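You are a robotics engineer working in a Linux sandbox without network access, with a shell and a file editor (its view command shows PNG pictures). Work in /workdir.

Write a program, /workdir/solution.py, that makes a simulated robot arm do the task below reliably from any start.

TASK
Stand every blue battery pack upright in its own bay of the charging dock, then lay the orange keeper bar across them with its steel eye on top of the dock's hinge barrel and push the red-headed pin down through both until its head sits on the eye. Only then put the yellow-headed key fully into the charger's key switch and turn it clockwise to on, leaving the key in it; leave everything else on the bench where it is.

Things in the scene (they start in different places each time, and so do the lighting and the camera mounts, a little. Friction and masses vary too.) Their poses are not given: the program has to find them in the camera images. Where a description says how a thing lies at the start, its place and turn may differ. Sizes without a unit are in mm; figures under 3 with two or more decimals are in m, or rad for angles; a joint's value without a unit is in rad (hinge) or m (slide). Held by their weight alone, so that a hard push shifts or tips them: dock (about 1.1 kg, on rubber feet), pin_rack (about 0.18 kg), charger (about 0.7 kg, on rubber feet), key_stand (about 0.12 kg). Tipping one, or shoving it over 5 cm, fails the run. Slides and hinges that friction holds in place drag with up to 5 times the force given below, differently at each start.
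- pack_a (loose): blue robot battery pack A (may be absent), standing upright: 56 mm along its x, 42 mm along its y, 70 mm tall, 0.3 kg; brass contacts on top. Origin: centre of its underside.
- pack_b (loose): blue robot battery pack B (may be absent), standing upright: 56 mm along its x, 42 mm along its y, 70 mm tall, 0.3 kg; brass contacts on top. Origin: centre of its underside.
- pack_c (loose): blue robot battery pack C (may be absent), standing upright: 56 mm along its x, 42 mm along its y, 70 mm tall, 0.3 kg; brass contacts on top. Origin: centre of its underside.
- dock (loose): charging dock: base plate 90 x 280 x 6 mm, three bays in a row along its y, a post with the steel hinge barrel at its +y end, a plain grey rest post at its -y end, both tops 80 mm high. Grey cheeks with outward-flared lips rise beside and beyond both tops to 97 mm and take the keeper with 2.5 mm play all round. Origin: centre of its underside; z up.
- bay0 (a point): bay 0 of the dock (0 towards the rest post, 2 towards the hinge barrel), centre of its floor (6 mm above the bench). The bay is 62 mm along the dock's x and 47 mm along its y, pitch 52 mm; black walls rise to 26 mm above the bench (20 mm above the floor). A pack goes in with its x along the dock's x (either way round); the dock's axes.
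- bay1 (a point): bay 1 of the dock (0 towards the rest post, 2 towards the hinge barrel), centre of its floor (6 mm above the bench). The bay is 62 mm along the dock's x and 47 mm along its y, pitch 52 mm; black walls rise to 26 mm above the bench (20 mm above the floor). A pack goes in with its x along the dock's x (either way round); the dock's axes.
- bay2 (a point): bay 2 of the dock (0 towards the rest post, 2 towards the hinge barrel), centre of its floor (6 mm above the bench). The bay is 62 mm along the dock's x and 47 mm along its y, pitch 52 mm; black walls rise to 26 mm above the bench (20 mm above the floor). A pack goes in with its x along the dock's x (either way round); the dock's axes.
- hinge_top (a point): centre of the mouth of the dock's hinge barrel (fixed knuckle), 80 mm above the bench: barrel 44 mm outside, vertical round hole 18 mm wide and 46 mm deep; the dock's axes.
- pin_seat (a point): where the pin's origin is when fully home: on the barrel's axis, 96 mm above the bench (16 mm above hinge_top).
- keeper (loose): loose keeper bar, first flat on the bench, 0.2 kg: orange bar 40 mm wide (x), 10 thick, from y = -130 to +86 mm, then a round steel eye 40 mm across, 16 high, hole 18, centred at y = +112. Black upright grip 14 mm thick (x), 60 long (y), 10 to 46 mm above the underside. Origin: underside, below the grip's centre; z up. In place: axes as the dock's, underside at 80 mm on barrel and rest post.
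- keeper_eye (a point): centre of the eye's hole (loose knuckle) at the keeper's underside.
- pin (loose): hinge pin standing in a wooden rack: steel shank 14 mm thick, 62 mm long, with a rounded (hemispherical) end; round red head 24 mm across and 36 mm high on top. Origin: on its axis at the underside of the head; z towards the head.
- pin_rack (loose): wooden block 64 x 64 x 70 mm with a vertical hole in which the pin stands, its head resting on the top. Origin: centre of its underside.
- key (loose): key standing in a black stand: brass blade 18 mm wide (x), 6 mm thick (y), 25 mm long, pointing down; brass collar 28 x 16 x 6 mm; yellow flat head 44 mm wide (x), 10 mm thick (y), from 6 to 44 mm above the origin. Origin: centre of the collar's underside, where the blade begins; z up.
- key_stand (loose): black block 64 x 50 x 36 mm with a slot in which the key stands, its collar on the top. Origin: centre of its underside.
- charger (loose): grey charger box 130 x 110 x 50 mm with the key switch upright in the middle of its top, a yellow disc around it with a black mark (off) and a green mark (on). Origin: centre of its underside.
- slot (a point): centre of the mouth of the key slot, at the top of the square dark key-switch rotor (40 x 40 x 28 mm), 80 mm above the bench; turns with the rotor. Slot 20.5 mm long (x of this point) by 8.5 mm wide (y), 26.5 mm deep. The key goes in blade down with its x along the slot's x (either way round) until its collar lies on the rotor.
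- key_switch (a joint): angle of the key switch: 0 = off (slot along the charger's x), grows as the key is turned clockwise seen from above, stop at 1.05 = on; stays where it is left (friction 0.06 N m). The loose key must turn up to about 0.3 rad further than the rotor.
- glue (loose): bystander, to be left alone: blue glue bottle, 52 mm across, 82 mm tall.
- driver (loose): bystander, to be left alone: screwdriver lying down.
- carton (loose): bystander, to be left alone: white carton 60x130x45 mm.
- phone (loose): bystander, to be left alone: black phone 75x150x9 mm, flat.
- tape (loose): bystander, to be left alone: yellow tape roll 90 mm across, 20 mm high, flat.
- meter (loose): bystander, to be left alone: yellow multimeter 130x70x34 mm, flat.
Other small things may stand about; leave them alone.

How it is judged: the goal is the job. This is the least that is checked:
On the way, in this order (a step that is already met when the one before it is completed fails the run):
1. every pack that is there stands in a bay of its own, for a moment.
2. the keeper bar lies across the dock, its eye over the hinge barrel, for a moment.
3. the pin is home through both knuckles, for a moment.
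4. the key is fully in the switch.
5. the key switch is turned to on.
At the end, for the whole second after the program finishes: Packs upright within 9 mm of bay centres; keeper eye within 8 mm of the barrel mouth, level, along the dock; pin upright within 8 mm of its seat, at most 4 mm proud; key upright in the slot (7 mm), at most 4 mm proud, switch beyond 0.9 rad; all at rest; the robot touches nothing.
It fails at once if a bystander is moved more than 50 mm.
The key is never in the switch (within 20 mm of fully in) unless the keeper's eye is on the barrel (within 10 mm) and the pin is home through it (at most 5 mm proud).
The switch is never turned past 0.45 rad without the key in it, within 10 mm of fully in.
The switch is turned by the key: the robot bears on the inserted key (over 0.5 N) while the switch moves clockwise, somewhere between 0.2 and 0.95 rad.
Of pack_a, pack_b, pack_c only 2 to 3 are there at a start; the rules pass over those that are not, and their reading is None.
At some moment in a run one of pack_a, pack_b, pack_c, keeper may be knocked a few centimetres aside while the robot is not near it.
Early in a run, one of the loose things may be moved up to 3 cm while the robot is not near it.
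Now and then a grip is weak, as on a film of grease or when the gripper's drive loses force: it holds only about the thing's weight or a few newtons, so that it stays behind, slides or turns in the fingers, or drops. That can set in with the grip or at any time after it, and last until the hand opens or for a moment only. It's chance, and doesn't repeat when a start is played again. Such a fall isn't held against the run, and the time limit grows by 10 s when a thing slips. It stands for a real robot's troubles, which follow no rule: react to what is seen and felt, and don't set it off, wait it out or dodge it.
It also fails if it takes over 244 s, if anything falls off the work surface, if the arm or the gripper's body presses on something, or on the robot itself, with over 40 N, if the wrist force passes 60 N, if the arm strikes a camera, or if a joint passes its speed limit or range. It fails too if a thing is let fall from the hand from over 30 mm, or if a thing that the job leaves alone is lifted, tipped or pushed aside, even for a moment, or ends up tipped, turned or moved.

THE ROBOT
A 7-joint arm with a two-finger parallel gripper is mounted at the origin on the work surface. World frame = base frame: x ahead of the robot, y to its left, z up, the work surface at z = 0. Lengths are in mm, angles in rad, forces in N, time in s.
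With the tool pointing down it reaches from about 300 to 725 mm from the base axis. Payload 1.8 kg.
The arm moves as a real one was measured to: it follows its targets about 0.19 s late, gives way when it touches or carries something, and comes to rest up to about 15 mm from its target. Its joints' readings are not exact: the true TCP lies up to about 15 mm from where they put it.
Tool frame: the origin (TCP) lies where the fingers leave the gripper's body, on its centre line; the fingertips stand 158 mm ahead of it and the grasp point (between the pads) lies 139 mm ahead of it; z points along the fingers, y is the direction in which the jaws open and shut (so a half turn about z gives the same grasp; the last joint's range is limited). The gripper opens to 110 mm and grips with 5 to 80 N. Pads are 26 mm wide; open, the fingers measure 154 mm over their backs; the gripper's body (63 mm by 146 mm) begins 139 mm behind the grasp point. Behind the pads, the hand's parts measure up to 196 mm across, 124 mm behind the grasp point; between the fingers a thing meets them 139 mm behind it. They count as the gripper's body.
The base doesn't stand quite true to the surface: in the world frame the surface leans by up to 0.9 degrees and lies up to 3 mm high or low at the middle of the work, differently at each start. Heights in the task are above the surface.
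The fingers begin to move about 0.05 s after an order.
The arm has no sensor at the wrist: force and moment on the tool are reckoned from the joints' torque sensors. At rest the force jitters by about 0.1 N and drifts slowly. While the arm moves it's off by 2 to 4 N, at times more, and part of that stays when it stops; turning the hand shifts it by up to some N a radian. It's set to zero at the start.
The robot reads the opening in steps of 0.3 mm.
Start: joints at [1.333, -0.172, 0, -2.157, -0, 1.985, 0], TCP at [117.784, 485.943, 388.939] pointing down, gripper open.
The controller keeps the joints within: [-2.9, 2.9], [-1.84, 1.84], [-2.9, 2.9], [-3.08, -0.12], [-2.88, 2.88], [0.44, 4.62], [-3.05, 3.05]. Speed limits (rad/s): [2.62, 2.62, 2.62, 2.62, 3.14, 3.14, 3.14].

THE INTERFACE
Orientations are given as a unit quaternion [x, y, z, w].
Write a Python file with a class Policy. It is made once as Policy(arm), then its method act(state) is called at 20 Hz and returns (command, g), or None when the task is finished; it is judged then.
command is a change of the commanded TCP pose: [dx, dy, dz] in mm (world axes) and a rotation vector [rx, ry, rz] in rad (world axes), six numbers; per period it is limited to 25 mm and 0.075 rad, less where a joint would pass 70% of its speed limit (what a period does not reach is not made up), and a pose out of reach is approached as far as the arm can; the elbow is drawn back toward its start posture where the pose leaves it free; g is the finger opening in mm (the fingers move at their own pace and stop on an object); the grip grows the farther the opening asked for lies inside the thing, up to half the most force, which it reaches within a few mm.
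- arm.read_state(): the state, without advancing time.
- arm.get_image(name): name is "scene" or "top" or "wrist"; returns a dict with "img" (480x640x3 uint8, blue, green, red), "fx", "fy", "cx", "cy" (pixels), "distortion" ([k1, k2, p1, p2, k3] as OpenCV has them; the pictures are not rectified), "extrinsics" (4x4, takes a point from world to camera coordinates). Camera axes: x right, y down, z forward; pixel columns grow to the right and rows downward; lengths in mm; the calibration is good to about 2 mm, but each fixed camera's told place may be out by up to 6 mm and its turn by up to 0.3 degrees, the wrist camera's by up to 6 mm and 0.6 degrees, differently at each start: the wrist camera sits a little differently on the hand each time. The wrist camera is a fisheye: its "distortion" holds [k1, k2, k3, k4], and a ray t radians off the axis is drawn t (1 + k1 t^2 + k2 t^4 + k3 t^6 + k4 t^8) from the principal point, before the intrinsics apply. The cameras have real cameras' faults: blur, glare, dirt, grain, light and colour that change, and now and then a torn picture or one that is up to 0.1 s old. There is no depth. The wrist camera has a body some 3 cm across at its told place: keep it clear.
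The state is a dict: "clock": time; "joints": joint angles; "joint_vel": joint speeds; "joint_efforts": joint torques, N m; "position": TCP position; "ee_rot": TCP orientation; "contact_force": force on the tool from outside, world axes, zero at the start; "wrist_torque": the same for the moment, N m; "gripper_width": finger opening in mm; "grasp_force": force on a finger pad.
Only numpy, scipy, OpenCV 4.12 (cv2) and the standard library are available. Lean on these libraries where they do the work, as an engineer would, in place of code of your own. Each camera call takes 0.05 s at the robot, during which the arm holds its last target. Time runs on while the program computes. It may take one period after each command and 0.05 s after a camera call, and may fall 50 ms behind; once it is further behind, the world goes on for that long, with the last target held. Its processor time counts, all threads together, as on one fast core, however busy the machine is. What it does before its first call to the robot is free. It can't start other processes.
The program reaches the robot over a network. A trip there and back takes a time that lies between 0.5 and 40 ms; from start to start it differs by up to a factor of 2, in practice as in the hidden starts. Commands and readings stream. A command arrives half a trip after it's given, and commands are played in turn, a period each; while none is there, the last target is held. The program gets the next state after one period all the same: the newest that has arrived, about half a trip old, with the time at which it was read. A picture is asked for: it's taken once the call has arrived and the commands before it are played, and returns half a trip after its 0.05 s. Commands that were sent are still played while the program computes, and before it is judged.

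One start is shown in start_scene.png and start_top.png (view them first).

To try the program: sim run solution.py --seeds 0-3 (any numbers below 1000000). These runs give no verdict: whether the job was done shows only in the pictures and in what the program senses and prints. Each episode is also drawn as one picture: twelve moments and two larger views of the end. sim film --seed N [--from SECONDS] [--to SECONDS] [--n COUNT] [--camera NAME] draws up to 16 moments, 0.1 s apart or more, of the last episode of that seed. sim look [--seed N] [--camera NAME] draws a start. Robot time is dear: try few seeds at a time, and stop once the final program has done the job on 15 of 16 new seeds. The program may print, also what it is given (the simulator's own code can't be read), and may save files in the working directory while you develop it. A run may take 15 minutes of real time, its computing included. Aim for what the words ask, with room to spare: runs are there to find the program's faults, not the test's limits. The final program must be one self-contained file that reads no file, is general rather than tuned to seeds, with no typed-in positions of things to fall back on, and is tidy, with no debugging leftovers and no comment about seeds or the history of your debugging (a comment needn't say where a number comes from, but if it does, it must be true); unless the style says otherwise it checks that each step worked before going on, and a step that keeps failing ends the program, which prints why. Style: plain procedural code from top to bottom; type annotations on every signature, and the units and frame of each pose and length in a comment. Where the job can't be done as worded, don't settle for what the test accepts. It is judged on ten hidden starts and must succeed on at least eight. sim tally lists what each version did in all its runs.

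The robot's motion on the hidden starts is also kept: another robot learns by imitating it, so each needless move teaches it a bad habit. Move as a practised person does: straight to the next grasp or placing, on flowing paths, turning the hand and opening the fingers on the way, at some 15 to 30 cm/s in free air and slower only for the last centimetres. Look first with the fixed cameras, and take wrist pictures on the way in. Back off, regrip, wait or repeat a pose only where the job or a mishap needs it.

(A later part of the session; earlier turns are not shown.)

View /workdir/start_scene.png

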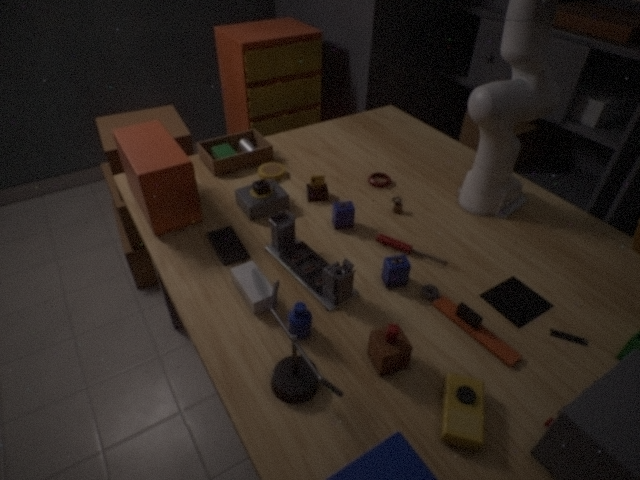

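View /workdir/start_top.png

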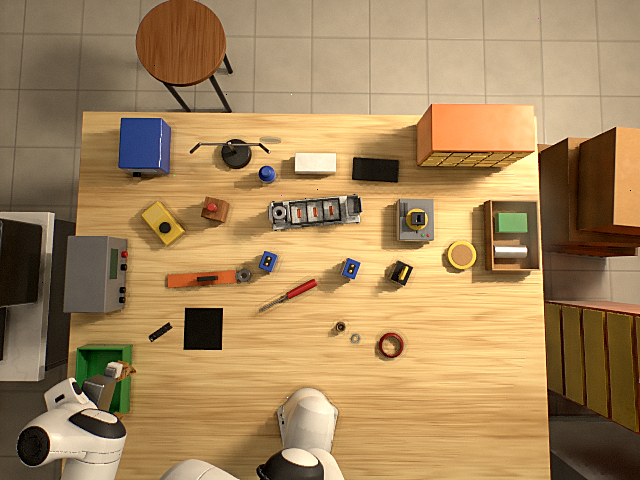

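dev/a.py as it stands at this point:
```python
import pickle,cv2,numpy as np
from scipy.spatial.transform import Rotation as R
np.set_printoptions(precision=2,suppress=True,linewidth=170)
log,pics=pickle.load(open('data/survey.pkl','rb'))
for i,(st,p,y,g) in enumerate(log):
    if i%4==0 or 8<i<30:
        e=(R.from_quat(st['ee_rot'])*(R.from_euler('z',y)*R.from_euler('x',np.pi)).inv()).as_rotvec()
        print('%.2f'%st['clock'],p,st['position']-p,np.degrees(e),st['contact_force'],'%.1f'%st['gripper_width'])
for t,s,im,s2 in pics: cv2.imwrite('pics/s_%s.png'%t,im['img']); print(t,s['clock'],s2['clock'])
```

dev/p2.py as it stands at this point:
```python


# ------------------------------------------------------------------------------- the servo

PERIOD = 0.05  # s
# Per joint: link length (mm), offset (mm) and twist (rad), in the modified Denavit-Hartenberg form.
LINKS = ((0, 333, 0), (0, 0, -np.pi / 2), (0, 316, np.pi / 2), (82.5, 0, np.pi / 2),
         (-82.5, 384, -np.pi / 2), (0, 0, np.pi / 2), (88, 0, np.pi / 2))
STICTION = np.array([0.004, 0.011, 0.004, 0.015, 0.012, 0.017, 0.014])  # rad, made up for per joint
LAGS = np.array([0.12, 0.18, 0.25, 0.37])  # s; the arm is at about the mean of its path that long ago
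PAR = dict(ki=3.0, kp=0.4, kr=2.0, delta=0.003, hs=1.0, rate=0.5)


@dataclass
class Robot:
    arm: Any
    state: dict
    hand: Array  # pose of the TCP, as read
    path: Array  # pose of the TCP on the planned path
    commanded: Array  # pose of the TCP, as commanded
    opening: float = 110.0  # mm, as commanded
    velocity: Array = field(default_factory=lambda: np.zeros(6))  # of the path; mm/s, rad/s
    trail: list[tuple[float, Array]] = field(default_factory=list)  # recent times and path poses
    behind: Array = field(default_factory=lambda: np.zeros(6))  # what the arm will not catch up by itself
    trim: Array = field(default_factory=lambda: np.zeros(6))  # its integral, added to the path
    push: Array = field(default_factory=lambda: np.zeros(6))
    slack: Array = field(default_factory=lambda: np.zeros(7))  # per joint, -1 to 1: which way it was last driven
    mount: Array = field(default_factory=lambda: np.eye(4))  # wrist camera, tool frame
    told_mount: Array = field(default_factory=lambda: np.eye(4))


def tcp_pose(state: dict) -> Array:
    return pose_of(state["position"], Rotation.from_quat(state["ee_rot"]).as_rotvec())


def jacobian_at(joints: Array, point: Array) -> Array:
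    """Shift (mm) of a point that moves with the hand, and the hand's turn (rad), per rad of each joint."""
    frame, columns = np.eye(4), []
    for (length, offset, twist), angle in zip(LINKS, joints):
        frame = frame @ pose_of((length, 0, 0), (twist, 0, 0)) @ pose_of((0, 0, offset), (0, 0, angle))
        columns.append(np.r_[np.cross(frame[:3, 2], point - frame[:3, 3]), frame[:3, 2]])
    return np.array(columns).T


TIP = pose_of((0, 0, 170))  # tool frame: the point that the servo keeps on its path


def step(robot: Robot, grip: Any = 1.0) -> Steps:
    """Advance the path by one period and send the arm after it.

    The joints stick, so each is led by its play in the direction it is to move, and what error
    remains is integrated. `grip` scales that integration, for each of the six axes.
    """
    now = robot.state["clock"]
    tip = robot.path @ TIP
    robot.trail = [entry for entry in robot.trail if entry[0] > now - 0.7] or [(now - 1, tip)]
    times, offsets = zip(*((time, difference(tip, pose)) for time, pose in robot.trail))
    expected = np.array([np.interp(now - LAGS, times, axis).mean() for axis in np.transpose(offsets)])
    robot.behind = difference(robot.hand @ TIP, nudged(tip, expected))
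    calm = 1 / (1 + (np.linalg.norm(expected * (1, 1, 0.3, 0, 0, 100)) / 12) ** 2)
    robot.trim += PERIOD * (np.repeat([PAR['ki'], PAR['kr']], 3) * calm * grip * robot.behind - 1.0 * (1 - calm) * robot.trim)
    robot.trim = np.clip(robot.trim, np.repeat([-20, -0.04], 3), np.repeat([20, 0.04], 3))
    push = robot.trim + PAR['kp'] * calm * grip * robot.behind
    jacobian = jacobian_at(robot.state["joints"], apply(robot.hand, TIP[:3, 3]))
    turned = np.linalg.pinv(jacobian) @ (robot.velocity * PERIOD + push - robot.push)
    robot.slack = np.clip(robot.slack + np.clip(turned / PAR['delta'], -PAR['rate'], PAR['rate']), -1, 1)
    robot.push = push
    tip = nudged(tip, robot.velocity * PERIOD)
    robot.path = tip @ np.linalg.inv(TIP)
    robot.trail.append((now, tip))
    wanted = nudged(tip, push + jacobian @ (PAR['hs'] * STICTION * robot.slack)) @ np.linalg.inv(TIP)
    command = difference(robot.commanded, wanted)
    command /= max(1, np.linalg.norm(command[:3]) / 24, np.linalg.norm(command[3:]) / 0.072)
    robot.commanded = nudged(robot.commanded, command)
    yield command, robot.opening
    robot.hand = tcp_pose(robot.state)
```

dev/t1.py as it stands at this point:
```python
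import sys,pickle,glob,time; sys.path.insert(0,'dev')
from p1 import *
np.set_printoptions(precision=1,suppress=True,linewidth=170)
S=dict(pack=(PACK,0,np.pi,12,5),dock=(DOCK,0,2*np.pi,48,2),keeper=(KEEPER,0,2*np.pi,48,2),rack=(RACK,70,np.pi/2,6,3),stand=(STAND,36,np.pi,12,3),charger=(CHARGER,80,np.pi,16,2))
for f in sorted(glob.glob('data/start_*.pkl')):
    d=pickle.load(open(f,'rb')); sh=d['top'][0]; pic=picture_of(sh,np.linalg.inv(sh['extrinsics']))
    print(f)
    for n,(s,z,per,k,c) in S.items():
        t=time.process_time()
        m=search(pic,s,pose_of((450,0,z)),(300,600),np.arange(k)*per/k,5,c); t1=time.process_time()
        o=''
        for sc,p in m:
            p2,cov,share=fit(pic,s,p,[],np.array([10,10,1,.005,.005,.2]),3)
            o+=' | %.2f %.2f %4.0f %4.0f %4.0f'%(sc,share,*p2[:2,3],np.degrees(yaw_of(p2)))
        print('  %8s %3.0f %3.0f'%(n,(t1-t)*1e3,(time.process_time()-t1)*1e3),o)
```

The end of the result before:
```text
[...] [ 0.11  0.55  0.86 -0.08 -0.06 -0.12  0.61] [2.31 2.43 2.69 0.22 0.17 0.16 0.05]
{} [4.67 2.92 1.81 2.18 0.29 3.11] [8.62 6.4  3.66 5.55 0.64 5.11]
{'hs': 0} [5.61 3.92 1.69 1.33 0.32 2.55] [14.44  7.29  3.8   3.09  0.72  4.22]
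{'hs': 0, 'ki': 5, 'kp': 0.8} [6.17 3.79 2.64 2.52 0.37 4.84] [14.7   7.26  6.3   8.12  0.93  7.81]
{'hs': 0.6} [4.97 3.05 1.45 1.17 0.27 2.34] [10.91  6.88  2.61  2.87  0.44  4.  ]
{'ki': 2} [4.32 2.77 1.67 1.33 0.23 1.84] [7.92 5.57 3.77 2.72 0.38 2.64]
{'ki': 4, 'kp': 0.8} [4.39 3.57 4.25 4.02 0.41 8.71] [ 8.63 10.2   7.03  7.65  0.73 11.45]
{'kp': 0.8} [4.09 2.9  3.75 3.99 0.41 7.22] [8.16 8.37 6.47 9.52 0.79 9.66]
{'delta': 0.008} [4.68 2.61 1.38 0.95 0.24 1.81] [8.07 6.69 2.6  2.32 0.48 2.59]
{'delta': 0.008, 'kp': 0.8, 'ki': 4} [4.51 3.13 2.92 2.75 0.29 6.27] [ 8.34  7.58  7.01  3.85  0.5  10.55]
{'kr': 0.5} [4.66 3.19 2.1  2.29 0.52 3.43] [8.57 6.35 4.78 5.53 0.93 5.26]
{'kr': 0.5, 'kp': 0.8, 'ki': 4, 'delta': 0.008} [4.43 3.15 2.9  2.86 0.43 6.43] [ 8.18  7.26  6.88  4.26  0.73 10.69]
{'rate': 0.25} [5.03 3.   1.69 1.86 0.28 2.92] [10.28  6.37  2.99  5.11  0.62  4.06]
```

```bash
cd /workdir; export OMP_NUM_THREADS=1 OPENBLAS_NUM_THREADS=1; sed -i 's/^PAR = .*/PAR = dict(ki=2.4, kp=0.3, kr=2.0, delta=0.008, hs=1.0, rate=0.5)/' dev/p2.py
python3 - <<'E'
s=open('dev/p2.py').read()
s=s.replace('''    told_mount: Array = field(default_factory=lambda: np.eye(4))
''','''    told_mount: Array = field(default_factory=lambda: np.eye(4))
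    things: list[Thing] = field(default_factory=list)  # all but the one in the hand
    held: Thing | None = None  # its pose is in the tool frame
    bench_z: float = 0.0  # mm, where the wrist camera last saw the bench
''')
open('dev/p2.py','w').write(s)
E
cat > dev/p3.py <<'E'


# ------------------------------------------------------------------------ keeping track

TRAVEL_SPREAD = np.array([12, 12, 8, 0.012, 0.012, 0.04])  # mm, rad: a pose not yet seen from the wrist


class Failure(Exception):
    """The job cannot go on."""


@dataclass(eq=False)
class Thing:
    name: str
    shape: Shape
    height: float  # mm, of its origin above the bench
    period: float  # rad, the turn about the vertical after which it looks the same
    pose: Array = field(default_factory=lambda: np.eye(4))
    covariance: Array = field(default_factory=lambda: np.diag(TRAVEL_SPREAD ** 2))
    seen_from: Array | None = None  # pose of the TCP at the last wrist picture that showed it


def fixed_picture(robot: Robot, name: str) -> Picture:
    shot = robot.arm.get_image(name)
    return picture_of(shot, np.linalg.inv(shot["extrinsics"]))


def wrist_picture(robot: Robot) -> tuple[Picture, Array]:
    """A wrist picture and the TCP's pose when it was taken."""
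    shot = robot.arm.get_image("wrist")
    hand = np.linalg.inv(robot.told_mount @ shot["extrinsics"])
    picture = picture_of(shot, hand @ robot.mount)
    hide_hand(picture, hand, robot.state["gripper_width"])
    return picture, hand


def survey(picture: Picture, thing: Thing, count: int) -> list[tuple[float, Array]]:
    """Places within the arm's reach that look like the thing: (score up to 2, pose), best first."""
    radius = np.linalg.norm(outline(thing.shape, np.eye(4))[:, :2], axis=1).max()
    cell = 3 + radius / 20
    turns = np.linspace(0, thing.period, int(thing.period * radius / cell / 2.4), endpoint=False)
    matches = []
    for y in (-380, 0, 380):
        matches += search(picture, thing.shape, pose_of((470, y, thing.height)), (290, 195), turns, cell, count)
    matches = [match for match in matches if 260 < np.linalg.norm(match[1][:2, 3]) < 780]
    found = []
    for _, pose in sorted(matches, key=lambda match: -match[0])[:count]:
        score, pose = search(picture, thing.shape, pose, (cell, cell), turns[1] * np.array([-0.4, 0, 0.4]), cell / 2)[0]
        pose, _, share = fit(picture, thing.shape, pose, [], np.array([5, 5, 1, 0.003, 0.003, 0.1]), 3)
        if all(np.linalg.norm((pose - other)[:2, 3]) > 30 for _, other in found):
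            found.append((score + share, pose))
    return sorted(found, key=lambda match: -match[0])


def scene_near(robot: Robot, point: Array, skip: Thing | None) -> list[tuple[Shape, Array]]:
    """Shapes and poses of the things that stand near a point."""
    return [(thing.shape, thing.pose) for thing in robot.things if thing is not skip
            and np.linalg.norm(outline(thing.shape, thing.pose) - point, axis=1).min() < 130]


def fuse(thing: Thing, pose: Array, noise: Array) -> None:
    """Blend a measured pose with this covariance into the thing's."""
    gain = thing.covariance @ np.linalg.inv(thing.covariance + noise)
    thing.pose = nudged(thing.pose, gain @ difference(thing.pose, pose))
    thing.covariance = (np.eye(6) - gain) @ thing.covariance


def in_view(robot: Robot, thing: Thing) -> bool:
    """Whether the wrist camera is about to have a useful view of the thing."""
    x, y, z = apply(np.linalg.inv(robot.hand @ robot.mount), thing.pose[:3, 3])
    return z > 0 and abs(x) < 0.55 * z and -0.75 * z < y < 0.28 * z


def track(robot: Robot, thing: Thing, picture: Picture, hand: Array) -> bool:
    """Refine the thing's pose from a wrist picture; whether the picture showed it."""
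    others = scene_near(robot, thing.pose[:3, 3], thing)
    if robot.held:
        others.append((robot.held.shape, hand @ robot.held.pose))
    start, spread = thing.pose, np.array([4, 4, 4, 0.012, 0.012, 0.025])
    if thing.seen_from is None:
        cell = 2 + np.ptp(thing.shape.points[:, :2]) / 100
        matches = search(picture, thing.shape, start, (55, 55), np.zeros(1), cell)
        if not matches or matches[0][0] < 0.4:
            return False
        start, spread = matches[0][1], np.array([4, 4, 8, 0.012, 0.012, 0.05])
    pose, covariance, share = fit(picture, thing.shape, start, others, spread)
    debug('track', thing, picture, hand, start, pose, covariance, share)
    if share < 0.3:
        return False
    if thing.seen_from is None:
        thing.pose, thing.covariance = pose, np.diag(TRAVEL_SPREAD ** 2)
    else:
        # The joints' errors change with the arm's posture, and with them where the thing seems to be.
        moved = difference(thing.seen_from, hand)
        drift = 0.015 * np.linalg.norm(moved[:3]) + 2 * np.linalg.norm(moved[3:]) + 0.1
        thing.covariance += np.diag(np.repeat([drift, drift / 600], 3) ** 2)
    # A picture may be a little old, which puts the thing off along the camera's motion.
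    smear = 0.04 * jacobian_at(robot.state["joints"], pose[:3, 3]) @ robot.state["joint_vel"]
    fuse(thing, pose, 4 * covariance + np.outer(smear, smear) + np.diag(np.repeat([0.3, 0.002], 3) ** 2))
    thing.seen_from = hand
    robot.bench_z = thing.pose[2, 3] - thing.height
    return True


def track_held(robot: Robot, picture: Picture, hand: Array) -> None:
    held, to_tool = robot.held, np.linalg.inv(hand)
    in_tool = Picture(picture.image, picture.lens, robot.mount, picture.clear)
    others = [(shape, to_tool @ pose) for shape, pose in scene_near(robot, apply(hand, held.pose[:3, 3]), None)]
    pose, covariance, share = fit(in_tool, held.shape, held.pose, others, np.array([2, 1, 3, 0.01, 0.03, 0.01]))
    debug('held', held, in_tool, hand, held.pose, pose, covariance, share)


# --------------------------------------------------------------------------------- moving

FINGERTIPS = 158.0  # mm, tool z
CRUISE = 270.0  # mm/s
TURN_RATE = 1.2  # rad/s
TWIST_LIMIT = 2.85  # rad between the hand's heading and its bearing from the base
DOWN = pose_of(turn=(np.pi, 0, 0))  # the hand's axes when it points down at heading 0


def upright(pose: Array, point: Any = (0, 0, 0)) -> Array:
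    """The level pose, with this pose's heading, at a point (mm) of this pose's frame."""
    return pose_of(apply(pose, point), (0, 0, yaw_of(pose)))


def heading_of(hand: Array) -> float:
    """The hand's heading (rad), with the whole turns that the last joint's range gives it."""
    bearing = np.arctan2(hand[1, 3], hand[0, 3])
    return bearing + wrapped(np.arctan2(hand[0, 1], -hand[1, 1]) - bearing)


def twist_of(hand: Array) -> float:
    """About the last joint's angle (rad) at this pose of the TCP, with its sign reversed."""
    return heading_of(hand) - np.arctan2(hand[1, 3], hand[0, 3])


def skyline(robot: Robot, start: Array, end: Array, margin: float) -> float:
    """The height (mm above the bench) of the tallest known thing within `margin` mm of a track."""
    line, top = np.linspace(start[:2], end[:2], 25), 0.0
    for thing in robot.things:
        corners = outline(thing.shape, thing.pose)
        if np.linalg.norm(corners[:, None, :2] - line, axis=2).min() < margin:
            top = max(top, corners[:, 2].max() - thing.pose[2, 3] + thing.height)
    return top


def pace(distance: float, top: float, braking: float, gain: float) -> float:
    """The signed speed from which a signed distance is closed smoothly."""
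    return np.sign(distance) * min(top, np.sqrt(2 * braking * abs(distance)), gain * abs(distance))


def steer(robot: Robot, velocity: Any) -> None:
    """Bring the path's velocity (mm/s, rad/s) a period's acceleration nearer to this one."""
    change = velocity - robot.velocity
    for axes, most in ((np.s_[:2], 40), (np.s_[2:3], 45), (np.s_[3:], 0.2)):
        robot.velocity[axes] += change[axes] / max(1, np.linalg.norm(change[axes]) / most)


def toward(robot: Robot, goal: Array) -> tuple[Array, Array]:
    """What the path still has to cover to a pose of the TCP, and the velocity to do it at."""
    turn = heading_of(goal) - heading_of(robot.path)
    left = difference(nudged(robot.path, (0, 0, 0, 0, 0, turn)), goal) + (0, 0, 0, 0, 0, turn)
    left[:3] = ((goal - robot.path) @ TIP)[:3, 3]
    spin = pace(np.linalg.norm(left[3:]), TURN_RATE, 2.5, 5) * unit(left[3:])
    if spin[2] * np.sign(twist_of(robot.path)) > 0 and abs(twist_of(robot.path)) > TWIST_LIMIT + 0.05:
        spin[2] = 0
    return left, np.r_[pace(np.linalg.norm(left[:2]), CRUISE, 450, 5) * unit(left[:2]), pace(left[2], 220, 500, 5), spin]


def approach(robot: Robot, target: Thing, goal: Callable[[], Array], funnel: tuple, lever: float,
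             opening: float, seat: float = 0.0) -> Steps:
    """Rise, cross over and come down to `goal()`, a pose of the TCP, watching the target on the way.

    `funnel` lists how well the hand must be lined up (mm) to come down to each height above the
    goal (mm); `lever` is the radius (mm) at which its heading counts. With `seat`, it goes on until it feels
    something, or has gone that far (mm) past the goal.
    """
    corners = outline(robot.held.shape, robot.held.pose) if robot.held else np.array([[0, 70, FINGERTIPS]])
    below, radius = corners[:, 2].max(), max(np.linalg.norm(corners[:, :2], axis=1).max(), 45)
    start, end = robot.path[:3, 3], goal()[:3, 3]
    free = robot.bench_z + below + max(skyline(robot, start, start, radius + 10), 45)
    cruise = robot.bench_z + below + max(skyline(robot, start, end, radius + 40), 82) + 22
    leaving = np.linalg.norm((end - start)[:2]) > 30
    since_look, seen, rest, pressed = 0, 0, robot.state["contact_force"], 0
    for _ in range(int(15 / PERIOD)):
        aim = goal()
        left, velocity = toward(robot, aim)
        off = left + robot.behind
        miss = max(np.linalg.norm(error[:2]) + lever * abs(error[5]) for error in (left, off))
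        height, real_height = -left[2], ((robot.hand - aim) @ TIP)[2, 3]
        errors, heights = zip(*funnel)
        floor = np.interp(miss, (*errors, 45), (*heights, max(cruise - aim[2, 3], heights[-1])))
        if seen < 2:
            floor = max(floor, heights[-1])
        entered = real_height < heights[1] - 3 and seen >= 2
        if entered or miss < errors[0]and seen >= 2:
            floor = -seat
        velocity[2] = max(pace(floor - height, 220, 500, 5), -np.interp(height - heights[1], (0, 12, 70), (35, 45, 200)))
        leaving = leaving and robot.path[2, 3] < cruise - 8
        if leaving:
            share = np.interp(robot.path[2, 3], (min(free, cruise - 20), cruise), (0, 1))
            velocity *= (share, share, 1, share, share, share)
            velocity[2] = pace(cruise + 8 - robot.path[2, 3], 220, 500, 5)
        else:
            robot.opening = opening
        steer(robot, velocity)
        debug('move', miss, height, real_height, off, seen)
        yield from step(robot)

        force = robot.state["contact_force"]
        if real_height > heights[1] + 5:
            rest = rest + 0.3 * (force - rest)
        pressed = pressed + 1 if force[2] - rest[2] > 5 and not leaving else 0
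        if pressed >= 2 or entered and (real_height < 2 - seat):
            return ((robot.hand - aim) @ TIP)[2, 3]
        since_look += 1
        if since_look >= (4 if miss < 45 else 6) and not entered and in_view(robot, target):
            picture, hand = wrist_picture(robot)
            seen += track(robot, target, picture, hand)
            if robot.held:
                track_held(robot, picture, hand)
            since_look = 0
    raise Failure(f"could not line up with the {target.name}")


def settle(robot: Robot, periods: int) -> Steps:
    """Stay where the hand is, without pushing."""
    for _ in range(periods):
        steer(robot, np.zeros(6))
        yield from step(robot, 0.0)


def relax(robot: Robot) -> None:
    """Restart the path from where the hand is."""
    robot.path, robot.trail, robot.velocity = robot.hand.copy(), [], np.zeros(6)


# ------------------------------------------------------------------------------- the job

def turned(angle: float) -> Array:
    return pose_of(turn=(0, 0, angle))


def pick(robot: Robot, thing: Thing, shape: Shape, turn: float, tips: float, top: float, width: float) -> Steps:
    def goal() -> Array:
        return upright(thing.pose, (0, 0, tips)) @ turned(turn) @ DOWN @ pose_of((0, 0, -FINGERTIPS))
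    depth = top - tips
    thing.seen_from = None
    yield from approach(robot, thing, goal, ((4, 0), (5, depth + 4), (12, depth + 25)), 25, width + 30)
    robot.opening = max(width - 10, 0)
    yield from settle(robot, 7)
    grip = np.linalg.inv(robot.hand) @ upright(thing.pose)
    debug('grip', thing, grip, robot.state["gripper_width"], robot.state["grasp_force"])
    grip[1, 3] = 0
    grip[:3, :3] = (DOWN @ turned(-turn))[:3, :3]
    robot.held = Thing(thing.name, shape, thing.height, thing.period, grip)
    if shape is thing.shape:
        robot.things.remove(thing)


def place(robot: Robot, target: Thing, point: tuple, turn: float, funnel: tuple, lever: float) -> Steps:
    def goal() -> Array:
        return upright(target.pose, point) @ turned(turn) @ np.linalg.inv(robot.held.pose)
    proud = yield from approach(robot, target, goal, funnel, lever, robot.opening, 8)
    debug('placed', robot.held, proud)
    relax(robot)
    return proud


def release(robot: Robot) -> Steps:
    held, robot.held = robot.held, None
    held.pose = robot.hand @ held.pose
    held.height = held.pose[2, 3] - robot.bench_z
    robot.things.append(held)
    yield from settle(robot, 2)
    robot.opening = robot.state["gripper_width"] + 22
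    yield from settle(robot, 3)


def nearest_turn(pose: Array, heading: float, offset: float, period: float) -> float:
    return offset + period * round((heading - yaw_of(pose) - offset) / period)


def job(robot: Robot) -> Steps:
    shot = robot.arm.get_image("wrist")
    robot.told_mount = np.linalg.inv(shot["extrinsics"] @ robot.hand)
    robot.mount, share = wrist_mount(shot, robot.told_mount, robot.state["gripper_width"])
    top = fixed_picture(robot, "top")
    dock, keeper = Thing("dock", DOCK, 0, 2 * np.pi), Thing("keeper", KEEPER, 0, 2 * np.pi)
    rack, stand = Thing("pin", RACK, 70, np.pi / 2), Thing("key", STAND, 36, np.pi)
    charger = Thing("charger", CHARGER, 80, 2 * np.pi)
    robot.things = [dock, keeper, rack, stand, charger]
    for thing in robot.things:
        score, thing.pose = survey(top, thing, 3)[0]
        debug('found', thing, score)
    packs = [Thing("pack", PACK, 0, np.pi, pose) for score, pose in survey(top, Thing("pack", PACK, 0, np.pi), 4) if score > 1.15]
    robot.things += packs
    along = yaw_of(dock.pose) + np.pi / 2
    for y in BAY_Y[:len(packs)]:
        pack = min(packs, key=lambda p: np.linalg.norm((p.pose - robot.hand)[:2, 3]))
        packs.remove(pack)
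        yield from pick(robot, pack, PACK, nearest_turn(pack.pose, along, np.pi / 2, np.pi), 36, 70, 56)
        yield from place(robot, dock, (0, y, 6), np.pi / 2 - nearest_turn(pack.pose, along, np.pi / 2, np.pi), ((1.5, 0), (2, 24), (6, 60), (9, 85)), 30)
        yield from release(robot)
    yield from pick(robot, keeper, KEEPER, np.pi / 2, 16, 46, 14)
    yield from place(robot, dock, (0, 0, 80), 0, ((3, 0), (4, 21), (12, 35)), 120)
    yield from release(robot)
    yield from pick(robot, rack, PIN, yaw_of(dock.pose) + 0.6 - yaw_of(rack.pose), 7, 36, 24)
    yield from place(robot, dock, (0, HINGE_Y, 96), yaw_of(rack.pose) - yaw_of(dock.pose) - 0.6, ((2, 0), (2.5, 66), (12, 80)), 0)
    yield from release(robot)
    turn = nearest_turn(stand.pose, 0, 0, np.pi)
    yield from pick(robot, stand, KEY, turn, 12, 44, 10)
    yield from place(robot, charger, (0, 0, 0), nearest_turn(charger.pose, 0, 0, np.pi) - turn, ((1, 0), (1.2, 28), (10, 42)), 12)
    for k in range(45):
        steer(robot, np.array([0, 0, -20.0 * (k < 6), 0, 0, -0.7 * (k < 39)]))
        yield from step(robot, np.array([0, 0, 0, 0, 0, 0]))
        if abs(robot.state["wrist_torque"][2]) > 0.9: break
    wrist_picture(robot)
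    relax(robot)
    yield from release(robot)
    for k in range(15):
        steer(robot, np.array([0, 0, 120.0 * (k < 11), 0, 0, 0]))
        yield from step(robot)
    wrist_picture(robot)


class Policy:
    def __init__(self, arm: Any) -> None:
        self.arm, self.robot, self.steps = arm, None, None

    def act(self, state: dict) -> Command | None:
        if self.robot is None:
            hand = tcp_pose(state)
            self.robot = Robot(self.arm, state, hand, hand.copy(), hand.copy())
            self.steps = job(self.robot)
        self.robot.state = state
        try:
            return next(self.steps, None)
        except Failure as failure:
            print(f"Stopped: {failure}.")
            return None
E
cat > dev/dbg.py <<'E'


# ---- development logging
import pickle, os, time, traceback, copy
np.set_printoptions(precision=1, suppress=True, linewidth=200)
LOG = dict(steps=[], shots=[], ev=[])
def debug(kind, *a):
    t = LOG['steps'][-1]['state']['clock'] if LOG['steps'] else 0
    n = len(LOG['shots']) - 1
    a = [copy.copy(x) for x in a]
    a = [(x.name, x.pose.copy()) if isinstance(x, Thing) else (x.camera if isinstance(x, Picture) else x) for x in a]
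    LOG['ev'].append((t, n, kind, a))
    if kind in ('found', 'placed', 'note'): print('%.1f' % t, kind, *[(x[0], x[1][:3, 3]) if isinstance(x, tuple) else (np.round(x, 2) if isinstance(x, float) else x) for x in a])
    if kind == 'grip': print('%.1f' % t, kind, a[0][0], a[1][:3, 3], a[2:])
class Arm2:
    def __init__(s, arm): s.arm = arm
    def read_state(s): return s.arm.read_state()
    def get_image(s, n):
        d = s.arm.get_image(n); LOG['shots'].append((n, len(LOG['steps']), d)); return d
P0 = Policy
class Policy(P0):
    def __init__(s, arm): super().__init__(Arm2(arm))
    def act(s, state):
        t = time.process_time()
        try: c = super().act(state)
        except Exception: print(traceback.format_exc()); c = None
        r = s.robot
        LOG['steps'].append(dict(state=state, cmd=c, path=r.path.copy(), commanded=r.commanded.copy(), behind=r.behind.copy(), cpu=time.process_time() - t, vel=r.velocity.copy(), held=None if r.held is None else (r.held.name, r.held.pose.copy())))
        if c is None:
            LOG['mount'] = r.mount; LOG['told'] = r.told_mount
            top = [d for n, _, d in LOG['shots'] if n == 'top'][0]
            f = '/workdir/data/run_%05d.pkl' % (int(abs(top['extrinsics'][:3, 3].sum()) * 1000) % 100000)
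            pickle.dump(LOG, open(f, 'wb')); print(f)
        return c
E
cat dev/p1.py dev/p2.py dev/p3.py > dev/sol.py; cat dev/sol.py dev/dbg.py > dev/run.py
cat > dev/t1.py <<'E'
import sys,pickle,glob,time; sys.path.insert(0,'dev')
from sol import *
np.set_printoptions(precision=1,suppress=True,linewidth=170)
S=[Thing('pack',PACK,0,np.pi),Thing("dock", DOCK, 0, 2 * np.pi), Thing("keeper", KEEPER, 0, 2 * np.pi),Thing("pin", RACK, 70, np.pi / 2), Thing("key", STAND, 36, np.pi),Thing("charger", CHARGER, 80, 2 * np.pi)]
for f in sorted(glob.glob('data/start_*.pkl')):
    d=pickle.load(open(f,'rb')); sh=d['top'][0]; pic=picture_of(sh,np.linalg.inv(sh['extrinsics']))
    print(f)
    for th in S:
        t=time.process_time(); m=survey(pic,th,4 if th.name=='pack' else 3)
        print('  %8s %3.0f'%(th.name,(time.process_time()-t)*1e3),*[' | %.2f %4.0f %4.0f %4.0f'%(sc,*p[:2,3],np.degrees(yaw_of(p))) for sc,p in m])
E
python3 dev/t1.py
```

```text
data/start_000_1142.pkl
      pack 106  | 1.78  494 -147  -10  | 1.77  504   77   13  | 1.74  482  -13   15  | 0.80  739  132   41
      dock 281  | 1.28  636   44    6  | 0.79  630   96 -174  | 0.46  770  -78    2
    keeper 193  | 1.47  382  284 -122  | 0.64  460  180 -161
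       pin  78  | 1.59  567  255   75  | 0.91  371  -45    3  | 0.71  364  -14   22
       key  93  | 1.64  325 -299   -2  | 0.83  244  478  125  | 0.70  483  -13    9
   charger 177  | 1.65  507 -332   -2  | 0.64  250  333  180  | 0.58  605  480  -95
data/start_001_1143.pkl
      pack  99  | 1.79  563 -137   -8  | 1.66  458   10   13  | 1.61  528  171   21  | 0.68  759  113   41
      dock 272  | 1.34  708  -73   -7  | 0.79  702 -125   -7  | 0.68  721   31  173
    keeper 190  | 1.45  482  357  105  | 0.70  638  399  -75  | 0.65  365  102    9
       pin  71  | 1.33  382 -306   68  | 0.74  394    8    6  | 0.68  381   56   29
       key  87  | 1.51  645  286  161  | 0.81  257  472  125  | 0.66  470 -402   36
   charger 169  | 1.46  628 -303    6  | 0.66  259  328  179  | 0.44  646  319 -121
data/start_002_2244.pkl
      pack 101  | 1.71  468   49  166  | 1.66  355 -241    5  | 0.74  740  118   43  | 0.62  465 -486   22
      dock 279  | 1.26  636   91  174  | 0.94  641  142  174  | 0.85  631   39  174
    keeper 185  | 1.42  512  201  146  | 0.59  354 -359    6
       pin  69  | 1.07  373 -398   55  | 0.71  418  -50    3  | 0.64  406  -12   -5
       key  85  | 1.51  574  403    7  | 0.81  257  471  125  | 0.68  465   55  169
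   charger 175  | 1.47  558 -187  -13  | 0.70  262  326  180
data/start_003_2246.pkl
      pack 111  | 1.78  439   17   16  | 1.77  536  -41   33  | 1.64  395  143  163  | 0.55  550  454   65
      dock 259  | 1.46  678  -42    1  | 1.01  677   10 -179
    keeper 194  | 1.63  424  411 -162  | 1.20  410  454   18  | 0.79  372  572   18
       pin  71  | 1.33  375 -304   69  | 0.78  349   36   12  | 0.73  342   82    1
       key  90  | 1.45  567  274   26  | 0.84  253  461  126  | 0.69  388  145  161
   charger 189  | 1.39  511 -310  -10  | 0.69  258  317 -180  | 0.48  539  292  -71
data/start_004_2249.pkl
      pack 106  | 1.78  414  -87   18  | 1.74  414  131    1  | 0.68  511  383  151  | 0.62  715  130   48
      dock 279  | 1.25  630  -60  177  | 0.83  633   -8  177  | 0.81  627 -112   -3
    keeper 184  | 1.65  508  385   61  | 1.06  546  363 -119  | 0.69  341   27  -19
       pin 111  | 1.51  515 -170   -6  | 0.87  338  -16   -3  | 0.85  327  -65   -1
       key  87  | 1.47  492  280   18  | 0.77  253  469  125  | 0.71  418  132    1
   charger 169  | 1.53  455 -336  -13  | 0.72  258  324  180  | 0.49  610 -130   87
data/start_005_2245.pkl
      pack  93  | 1.74  479   38  153  | 1.74  439  -85   12  | 0.76  753  131   48  | 0.64  477 -465   19
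      dock 252  | 1.30  625   38  174  | 0.96  630   89  174  | 0.90  619  -14  174
    keeper 185  | 1.74  441  291  171  | 1.20  448  335   -9  | 0.63  323  118   10
       pin  75  | 1.26  642  257   97  | 0.89  358    3    5  | 0.82  310 -291   -6
       key  89  | 1.44  307 -306   -8  | 0.84  252  472  125  | 0.73  291  354   89
   charger 170  | 1.41  500 -343   -9  | 0.67  251  328  180  | 0.41  750 -192  108
data/start_006_4015.pkl
      pack 101  | 1.65  498 -245  139  | 1.51  484  214   50  | 0.65  460 -477   20  | 0.63  727  160   49
      dock 284  | 1.18  534  -35   -2  | 0.53  528 -140   -5  | 0.47  708 -329  163
    keeper 186  | 1.22  406  332 -167  | 0.75  368  495   13
       pin  79  | 1.10  340 -290   25  | 0.72  404    3    1  | 0.69  395   72   -2
       key 112  | 1.35  611  189   17  | 0.77  250  468  125
   charger 189  | 1.15  602 -386   -5  | 0.68  256  323  180  | 0.29  729 -268   48
data/start_007_4201.pkl
      pack 106  | 1.78  488   52   -3  | 1.70  420  191   42  | 0.69  696  148   46
      dock 255  | 1.38  676  -78 -174  | 1.01  670  -26 -174
    keeper 192  | 1.57  517  295   75  | 0.64  326   77    5  | 0.62  637   76  -39
       pin  71  | 1.48  432 -424   -2  | 0.84  344  -19    1  | 0.83  343   30   -0
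       key  89  | 1.54  536  415   24  | 0.81  254  466  125  | 0.77  423  194   42
   charger 231  | 1.61  492 -180    6  | 0.71  257  320 -179
data/start_008_4204.pkl
      pack 108  | 1.72  470 -157   12  | 1.72  493   81  153  | 1.68  433  -36    6  | 0.71  757  130   39
      dock 302  | 1.27  650  112 -176  | 0.92  646  164 -176  | 0.90  653   61 -176
    keeper 200  | 1.58  349  290    6  | 0.68  365  132 -175  | 0.55  402  -72 -148
       pin  82  | 1.33  432 -304   76  | 0.69  351   15   57  | 0.67  356  185    7
       key 102  | 1.49  611  373   -5  | 0.84  251  464  125  | 0.48  199 -238   -1
   charger 172  | 1.46  614 -228   -4  | 0.73  256  320  180  | 0.45  619  397 -148
data/start_009_4207.pkl
      pack 111  | 1.62  528  -11  137  | 1.57  517 -190  158  | 1.56  485  137   -8
      dock 261  | 0.96  691   -7 -176  | 0.67  687   45 -176  | 0.66  694  -59 -176
    keeper 199  | 1.30  474  308 -118  | 0.86  435  329   63  | 0.72  349   99   17
       pin  64  | 0.90  400 -217   -7  | 0.65  366   54   -1  | 0.62  377   -6   -1
       key  99  | 1.44  619  194   16  | 0.76  262  470  124
   charger 180  | 1.10  618 -376   11  | 0.53  267  328 -179  | 0.44  619  221 -175
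data/start_010_5710.pkl
      pack  99  | 1.78  453 -157   19  | 1.70  436  136   21  | 0.69  727  125   48  | 0.59  407  194  164
      dock 277  | 1.36  628  -10  175  | 0.99  632   42  175  | 0.92  623  -61  175
    keeper 176  | 1.68  400  313  176  | 1.22  403  358   -4  | 0.61  389  479   10
       pin  68  | 1.28  626  301   83  | 0.85  377    5    1  | 0.63  366   64   42
       key  86  | 1.43  418 -281   24  | 0.87  253  474  125  | 0.76  435  136   22
   charger 179  | 1.54  600 -328   10  | 0.66  257  329  180  | 0.46  633  -90   77
data/start_011_6164.pkl
      pack 104  | 1.75  481  137   42  | 1.73  475  -59   23  | 1.59  496 -171  158  | 0.81  732  127   46
      dock 266  | 1.38  640    4    3  | 0.94  637   56    3  | 0.88  643  -48    3
    keeper 187  | 1.56  426  243  -22  | 1.16  411  203  158
       pin  77  | 0.69  345   -8   23  | 0.68  459  286   72  | 0.67  364  -75    3
       key  93  | 1.35  638  277  153  | 0.81  245  464  125  | 0.70  496 -169  159
   charger 172  | 1.37  620 -314   -5  | 0.61  245  320 -178  | 0.41  655  299   76
data/start_012_6182.pkl
      pack 100  | 1.76  444   96   31  | 1.72  407 -136  169  | 0.82  753  106   40  | 0.56  465  381   46
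      dock 238  | 1.29  647   -6 -175  | 0.91  652  -58 -175  | 0.83  643   46 -175
    keeper 181  | 1.51  365  439 -117  | 1.04  325  459   63  | 0.62  650  135 -105
       pin  76  | 1.54  563  217    7  | 0.81  328   59   15  | 0.64  325  106   -1
       key  92  | 1.54  434 -226   16  | 0.75  447  103   35  | 0.64  218  354   90
   charger 181  | 1.48  645 -285   -9  | 0.70  260  329 -180  | 0.38  415 -199  -61
data/start_013_6316.pkl
      pack  92  | 1.75  453   16    9  | 1.74  442 -149   32  | 1.69  418  188   33
      dock 261  | 1.23  653  160  177  | 0.59  698 -205  169
    keeper 179  | 1.49  409  363  161  | 1.05  424  406  -19  | 0.77  463  521  -19
       pin  70  | 1.07  576  365   42  | 0.65  392   58   66  | 0.65  374  100   33
       key  94  | 1.37  466 -310   -5  | 0.82  262  475  125  | 0.70  423  191   34
   charger 176  | 1.32  647 -293  -14  | 0.68  267  331   -0  | 0.45  656   84   86
data/start_014_7338.pkl
      pack 102  | 1.72  443  -74    2  | 1.71  372 -191  156  | 0.77  737  147   43
      dock 276  | 1.29  574    3 -175  | 0.86  569   55 -175  | 0.81  578  -49    5
    keeper 179  | 1.57  372  203 -106  | 0.56  349  -89 -168
       pin  77  | 1.09  612  264   82  | 0.83  330   47   14  | 0.70  344   -4   40
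       key  84  | 1.53  379 -330    0  | 0.85  249  469  126  | 0.73  447  -73   -0
   charger 173  | 1.48  565 -353    7  | 0.70  255  327    0  | 0.46  577  -75   81
data/start_015_8033.pkl
      pack 103  | 1.76  553 -159  163  | 1.68  495    4  169  | 0.77  720  140   43  | 0.70  505 -313   88
      dock 266  | 1.35  620   74   -6  | 0.87  626  125   -6  | 0.79  614   22   -7
    keeper 192  | 1.44  331  409  177  | 1.09  334  455   -3  | 0.82  339  579   -2
       pin  74  | 1.12  550  297   18  | 0.71  432   43   52  | 0.66  409   67   50
       key  88  | 1.32  367 -236   22  | 0.81  249  472  125  | 0.72  618  -44   -7
   charger 183  | 1.50  553 -294   -4  | 0.67  254  328  180  | 0.45  350 -217  -67
```

```bash
cd /workdir; export OMP_NUM_THREADS=1 OPENBLAS_NUM_THREADS=1; cat > dev/t6.py <<'E'
import sys,pickle,glob,time; sys.path.insert(0,'dev')
from sol import *
np.set_printoptions(precision=2,suppress=True,linewidth=170)
S=[Thing('pack',PACK,0,np.pi),Thing("dock", DOCK, 0, 2 * np.pi), Thing("keeper", KEEPER, 0, 2 * np.pi),Thing("pin", RACK, 70, np.pi / 2), Thing("key", STAND, 36, np.pi),Thing("charger", CHARGER, 80, 2 * np.pi)]
ims=[]
for f in sorted(glob.glob('data/start_*.pkl')):
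    d=pickle.load(open(f,'rb')); sh=d['top'][0]; pic=picture_of(sh,np.linalg.inv(sh['extrinsics']))
    sc=d['scene'][0]; ps=picture_of(sc,np.linalg.inv(sc['extrinsics']))
    p=survey(pic,S[1],3)[0][1]
    if abs(yaw_of(p))>1.5: p=p@turned(np.pi)
    o=[]
    for y in (112,-112):
        a=np.linspace(0,6.28,16,endpoint=False); best=-1e9
        for dx in (-2,0,2):
          for dy in (-2,0,2):
            v=[sample(pic.image,project(pic,apply(p,np.c_[dx+r*np.cos(a),dy+y+r*np.sin(a),a*0+80]))[None])[0,:,0] for r in (4,15)]
            best=max(best,np.percentile(v[1],25)-v[0].mean())
        o.append(best)
        X,Y=np.meshgrid(np.arange(-45,45,.5),np.arange(-45,45,.5)); ims.append(cv2.remap(sh['img'],project(pic,apply(p,np.stack([X,Y+y,X*0+80],-1))).astype(np.float32),None,2))
    s=''
    for th in S:
        m=survey(ps,th,4); t=survey(pic,th,3)
        s+=' %s '%th.name+' '.join('%.2f%s'%(a,'*' if min(np.linalg.norm((b-q)[:2,3]) for w,q in t if w>min(1,t[0][0]-.01))<25 else '') for a,b in m[:4 if th.name=='pack' else 2])
    print(f[11:14],np.array(o),s)
cv2.imwrite('pics/a.png',np.vstack([np.hstack(ims[i:i+8]) for i in range(0,32,8)]))
E
python3 dev/t6.py
```

View /workdir/pics/a.png

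```text
000 [ 79.26 -18.2 ]  pack 0.81* 0.78* 0.74* dock 0.93* 0.43 keeper 0.63 0.62 pin 0.79* 0.61 key 1.12* 0.81 charger 0.92* 0.45
001 [104.86 -21.38]  pack 0.99* 0.87* 0.79* 0.56 dock 0.54 0.53 keeper 0.97* 0.68 pin 1.13* 0.70 key 1.12* 0.85 charger 0.89* 0.46
002 [ 81.76 -41.11]  pack 0.73* 0.64* 0.59 0.46 dock 0.78* 0.54 keeper 0.90* 0.54 pin 1.05* 0.70 key 1.16* 0.85 charger 0.87* 0.35
003 [130.05 -45.78]  pack 0.86* 0.85* 0.68* 0.49 dock 0.84* 0.47 keeper 1.13* 0.75* pin 1.09* 0.67 key 1.18* 0.89 charger 0.80* 0.43
004 [117.58 -16.96]  pack 0.80* 0.53 0.52* 0.48 dock 0.49 0.39 keeper 1.10* 0.61 pin 0.84* 0.64 key 1.09* 0.83 charger 0.85* 0.42
005 [ 92.08 -39.46]  pack 0.75* 0.74* 0.48 0.42 dock 0.85* 0.57 keeper 1.11* 0.80* pin 0.96* 0.72 key 1.04* 0.88 charger 0.84* 0.40
006 [120.24 -22.97]  pack 0.90* 0.57* 0.44 dock 0.83* 0.63 keeper 1.01* 0.68 pin 0.81* 0.55 key 1.17* 0.88 charger 0.85* 0.54
007 [101.84 -30.64]  pack 0.81* 0.75* 0.40 dock 0.80* 0.54 keeper 0.91* 0.56 pin 0.95* 0.60 key 0.99* 0.73 charger 0.81* 0.43
008 [ 92.76 -19.77]  pack 0.83* 0.78* 0.71* dock 0.94* 0.56 keeper 1.12* 0.67 pin 1.21* 0.59 key 1.20* 0.82 charger 0.99* 0.48
009 [138.12 -39.14]  pack 0.88* 0.80* 0.69* dock 0.57 0.53 keeper 1.05* 0.68 pin 0.91* 0.69 key 1.13* 0.87 charger 0.69* 0.41
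010 [130.48 -36.17]  pack 0.87* 0.75* 0.54 dock 0.85* 0.54 keeper 1.13* 0.80* pin 1.08* 0.58 key 1.11* 0.80 charger 0.89* 0.44
011 [129.65 -50.9 ]  pack 0.88* 0.74* 0.73* dock 0.69* 0.56 keeper 1.09* 0.60 pin 1.07 0.64 key 1.02* 0.81 charger 0.68* 0.46
012 [120.73 -26.67]  pack 0.66* 0.60* 0.46 0.33 dock 0.82* 0.57 keeper 1.07* 0.59 pin 0.79* 0.55 key 1.09* 0.81 charger 0.93* 0.41
013 [ 88.14 -21.79]  pack 0.93* 0.83 0.77* dock 0.83* 0.56 keeper 1.17* 0.67 pin 1.16* 0.74 key 1.07* 0.90 charger 0.80* 0.47
014 [ 90.16 -12.2 ]  pack 0.81* 0.64* 0.46 dock 0.71 0.59 keeper 1.06* 0.61 pin 1.05* 0.70 key 1.04* 0.95 charger 0.76* 0.46
015 [121.76 -20.01]  pack 0.61* 0.59* 0.50 0.41 dock 0.51 0.47 keeper 0.93* 0.60 pin 0.83* 0.61 key 1.06* 0.69 charger 0.69* 0.32
```

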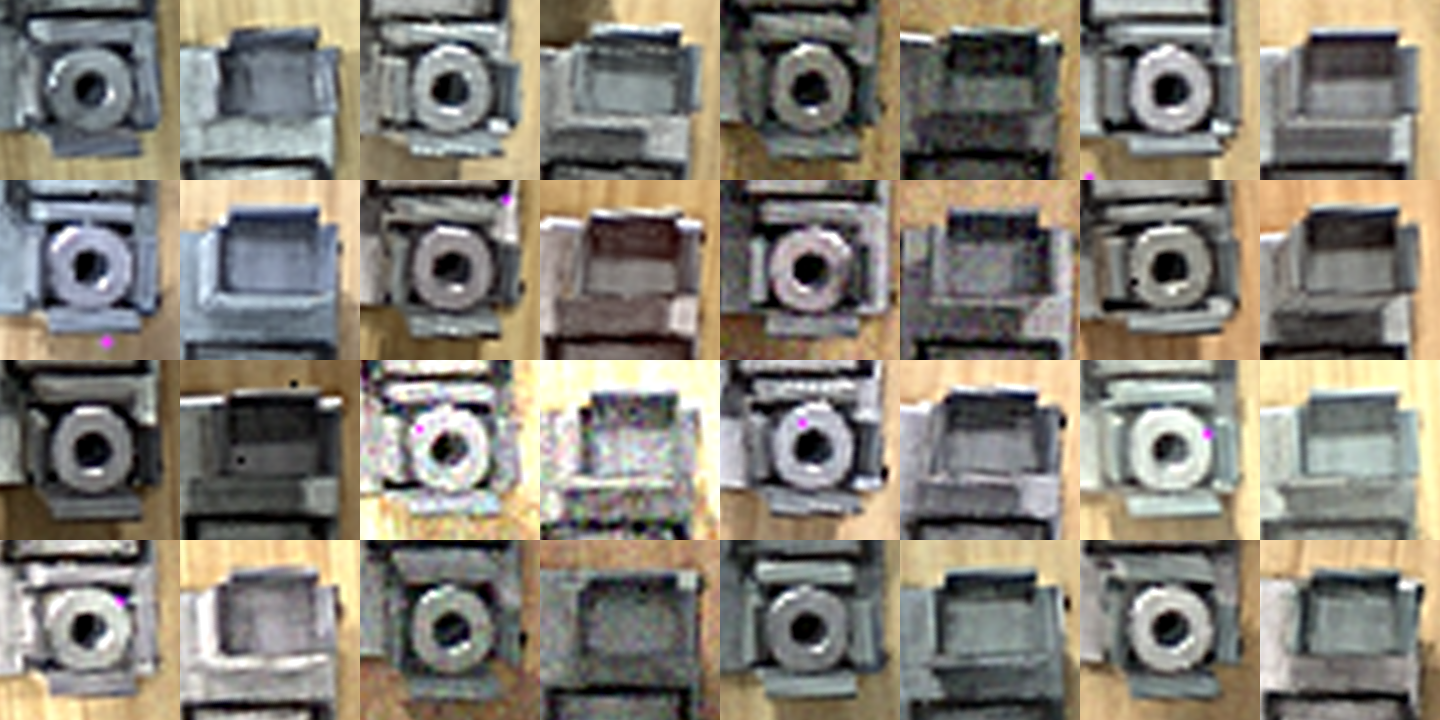

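```bash
cd /workdir; python3 - <<'E'
s=open('dev/p3.py').read()
s=s.replace('''def scene_near(''','''def hole_contrast(picture: Picture, dock: Array) -> float:
    """How much darker than a ring around it the barrel's hole is, if the dock has this pose."""
    angle = np.linspace(0, 2 * np.pi, 16, endpoint=False)
    circle = np.c_[np.cos(angle), np.sin(angle), 0 * angle]
    centres = np.array([[(x, HINGE_Y + y, 80)] for x in (-2, 0, 2) for y in (-2, 0, 2)])
    hole, ring = (sample(picture.image, project(picture, apply(dock, centres + radius * circle)))[..., 0]
                  for radius in (4, 15))
    return float((np.percentile(ring, 25, axis=1) - hole.mean(axis=1)).max())


def scene_near(''')
s=s.replace('''        score, thing.pose = survey(top, thing, 3)[0]
        debug('found', thing, score)
''','''        score, thing.pose = survey(top, thing, 3)[0]
        if score < 0.95:
            score, thing.pose = max((score, thing.pose), survey(fixed_picture(robot, "scene"), thing, 3)[0], key=lambda match: match[0])
        debug('found', thing, score)
    dock.pose = max(dock.pose, dock.pose @ turned(np.pi), key=lambda pose: hole_contrast(top, pose))
''')
open('dev/p3.py','w').write(s)
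E
cat > dev/mk.sh <<'E'
cd /workdir; cat dev/p1.py dev/p2.py dev/p3.py > dev/sol.py; cat dev/sol.py dev/dbg.py > dev/run.py
E
sh dev/mk.sh; sim run dev/run.py --seeds 1
```

```text
seed 1: stopped at 25.78 s: the program stopped with an error, or used up its computing time (25.78 s, 0.56 s of it while the program computed)
  peaks (forces smoothed over 0.04 s; joint_speed as a share of its limit): {'wrist_N': 6.24, 'joint_speed': 0.43}
  printed:
    Traceback (most recent call last):
      File "/workdir/dev/run.py", line 939, in act
        pickle.dump(LOG, open(f, 'wb')); print(f)
        ~~~~~~~~~~~^^^^^^^^^^^^^^^^^^^^
    OSError: [Errno 27] File too large
    0.0 found ('dock', array([636. ,  44.3,   0. ])) 1.28
    0.0 found ('keeper', array([381.8, 284.1,   0.2])) 1.48
    0.0 found ('pin', array([566.6, 255.2,  70. ])) 1.59
    0.0 found ('key', array([ 324.7, -299.2,   36. ])) 1.64
    0.0 found ('charger', array([ 507. , -332.3,   79.4])) 1.64
    5.8 grip pack [ -1.2   0.  193.4] [54.128, 39.990352269496725]
    Stopped: could not line up with the dock.
seed 1 drawn, picture: /workdir/pics/film_18_1.png
1 run
```

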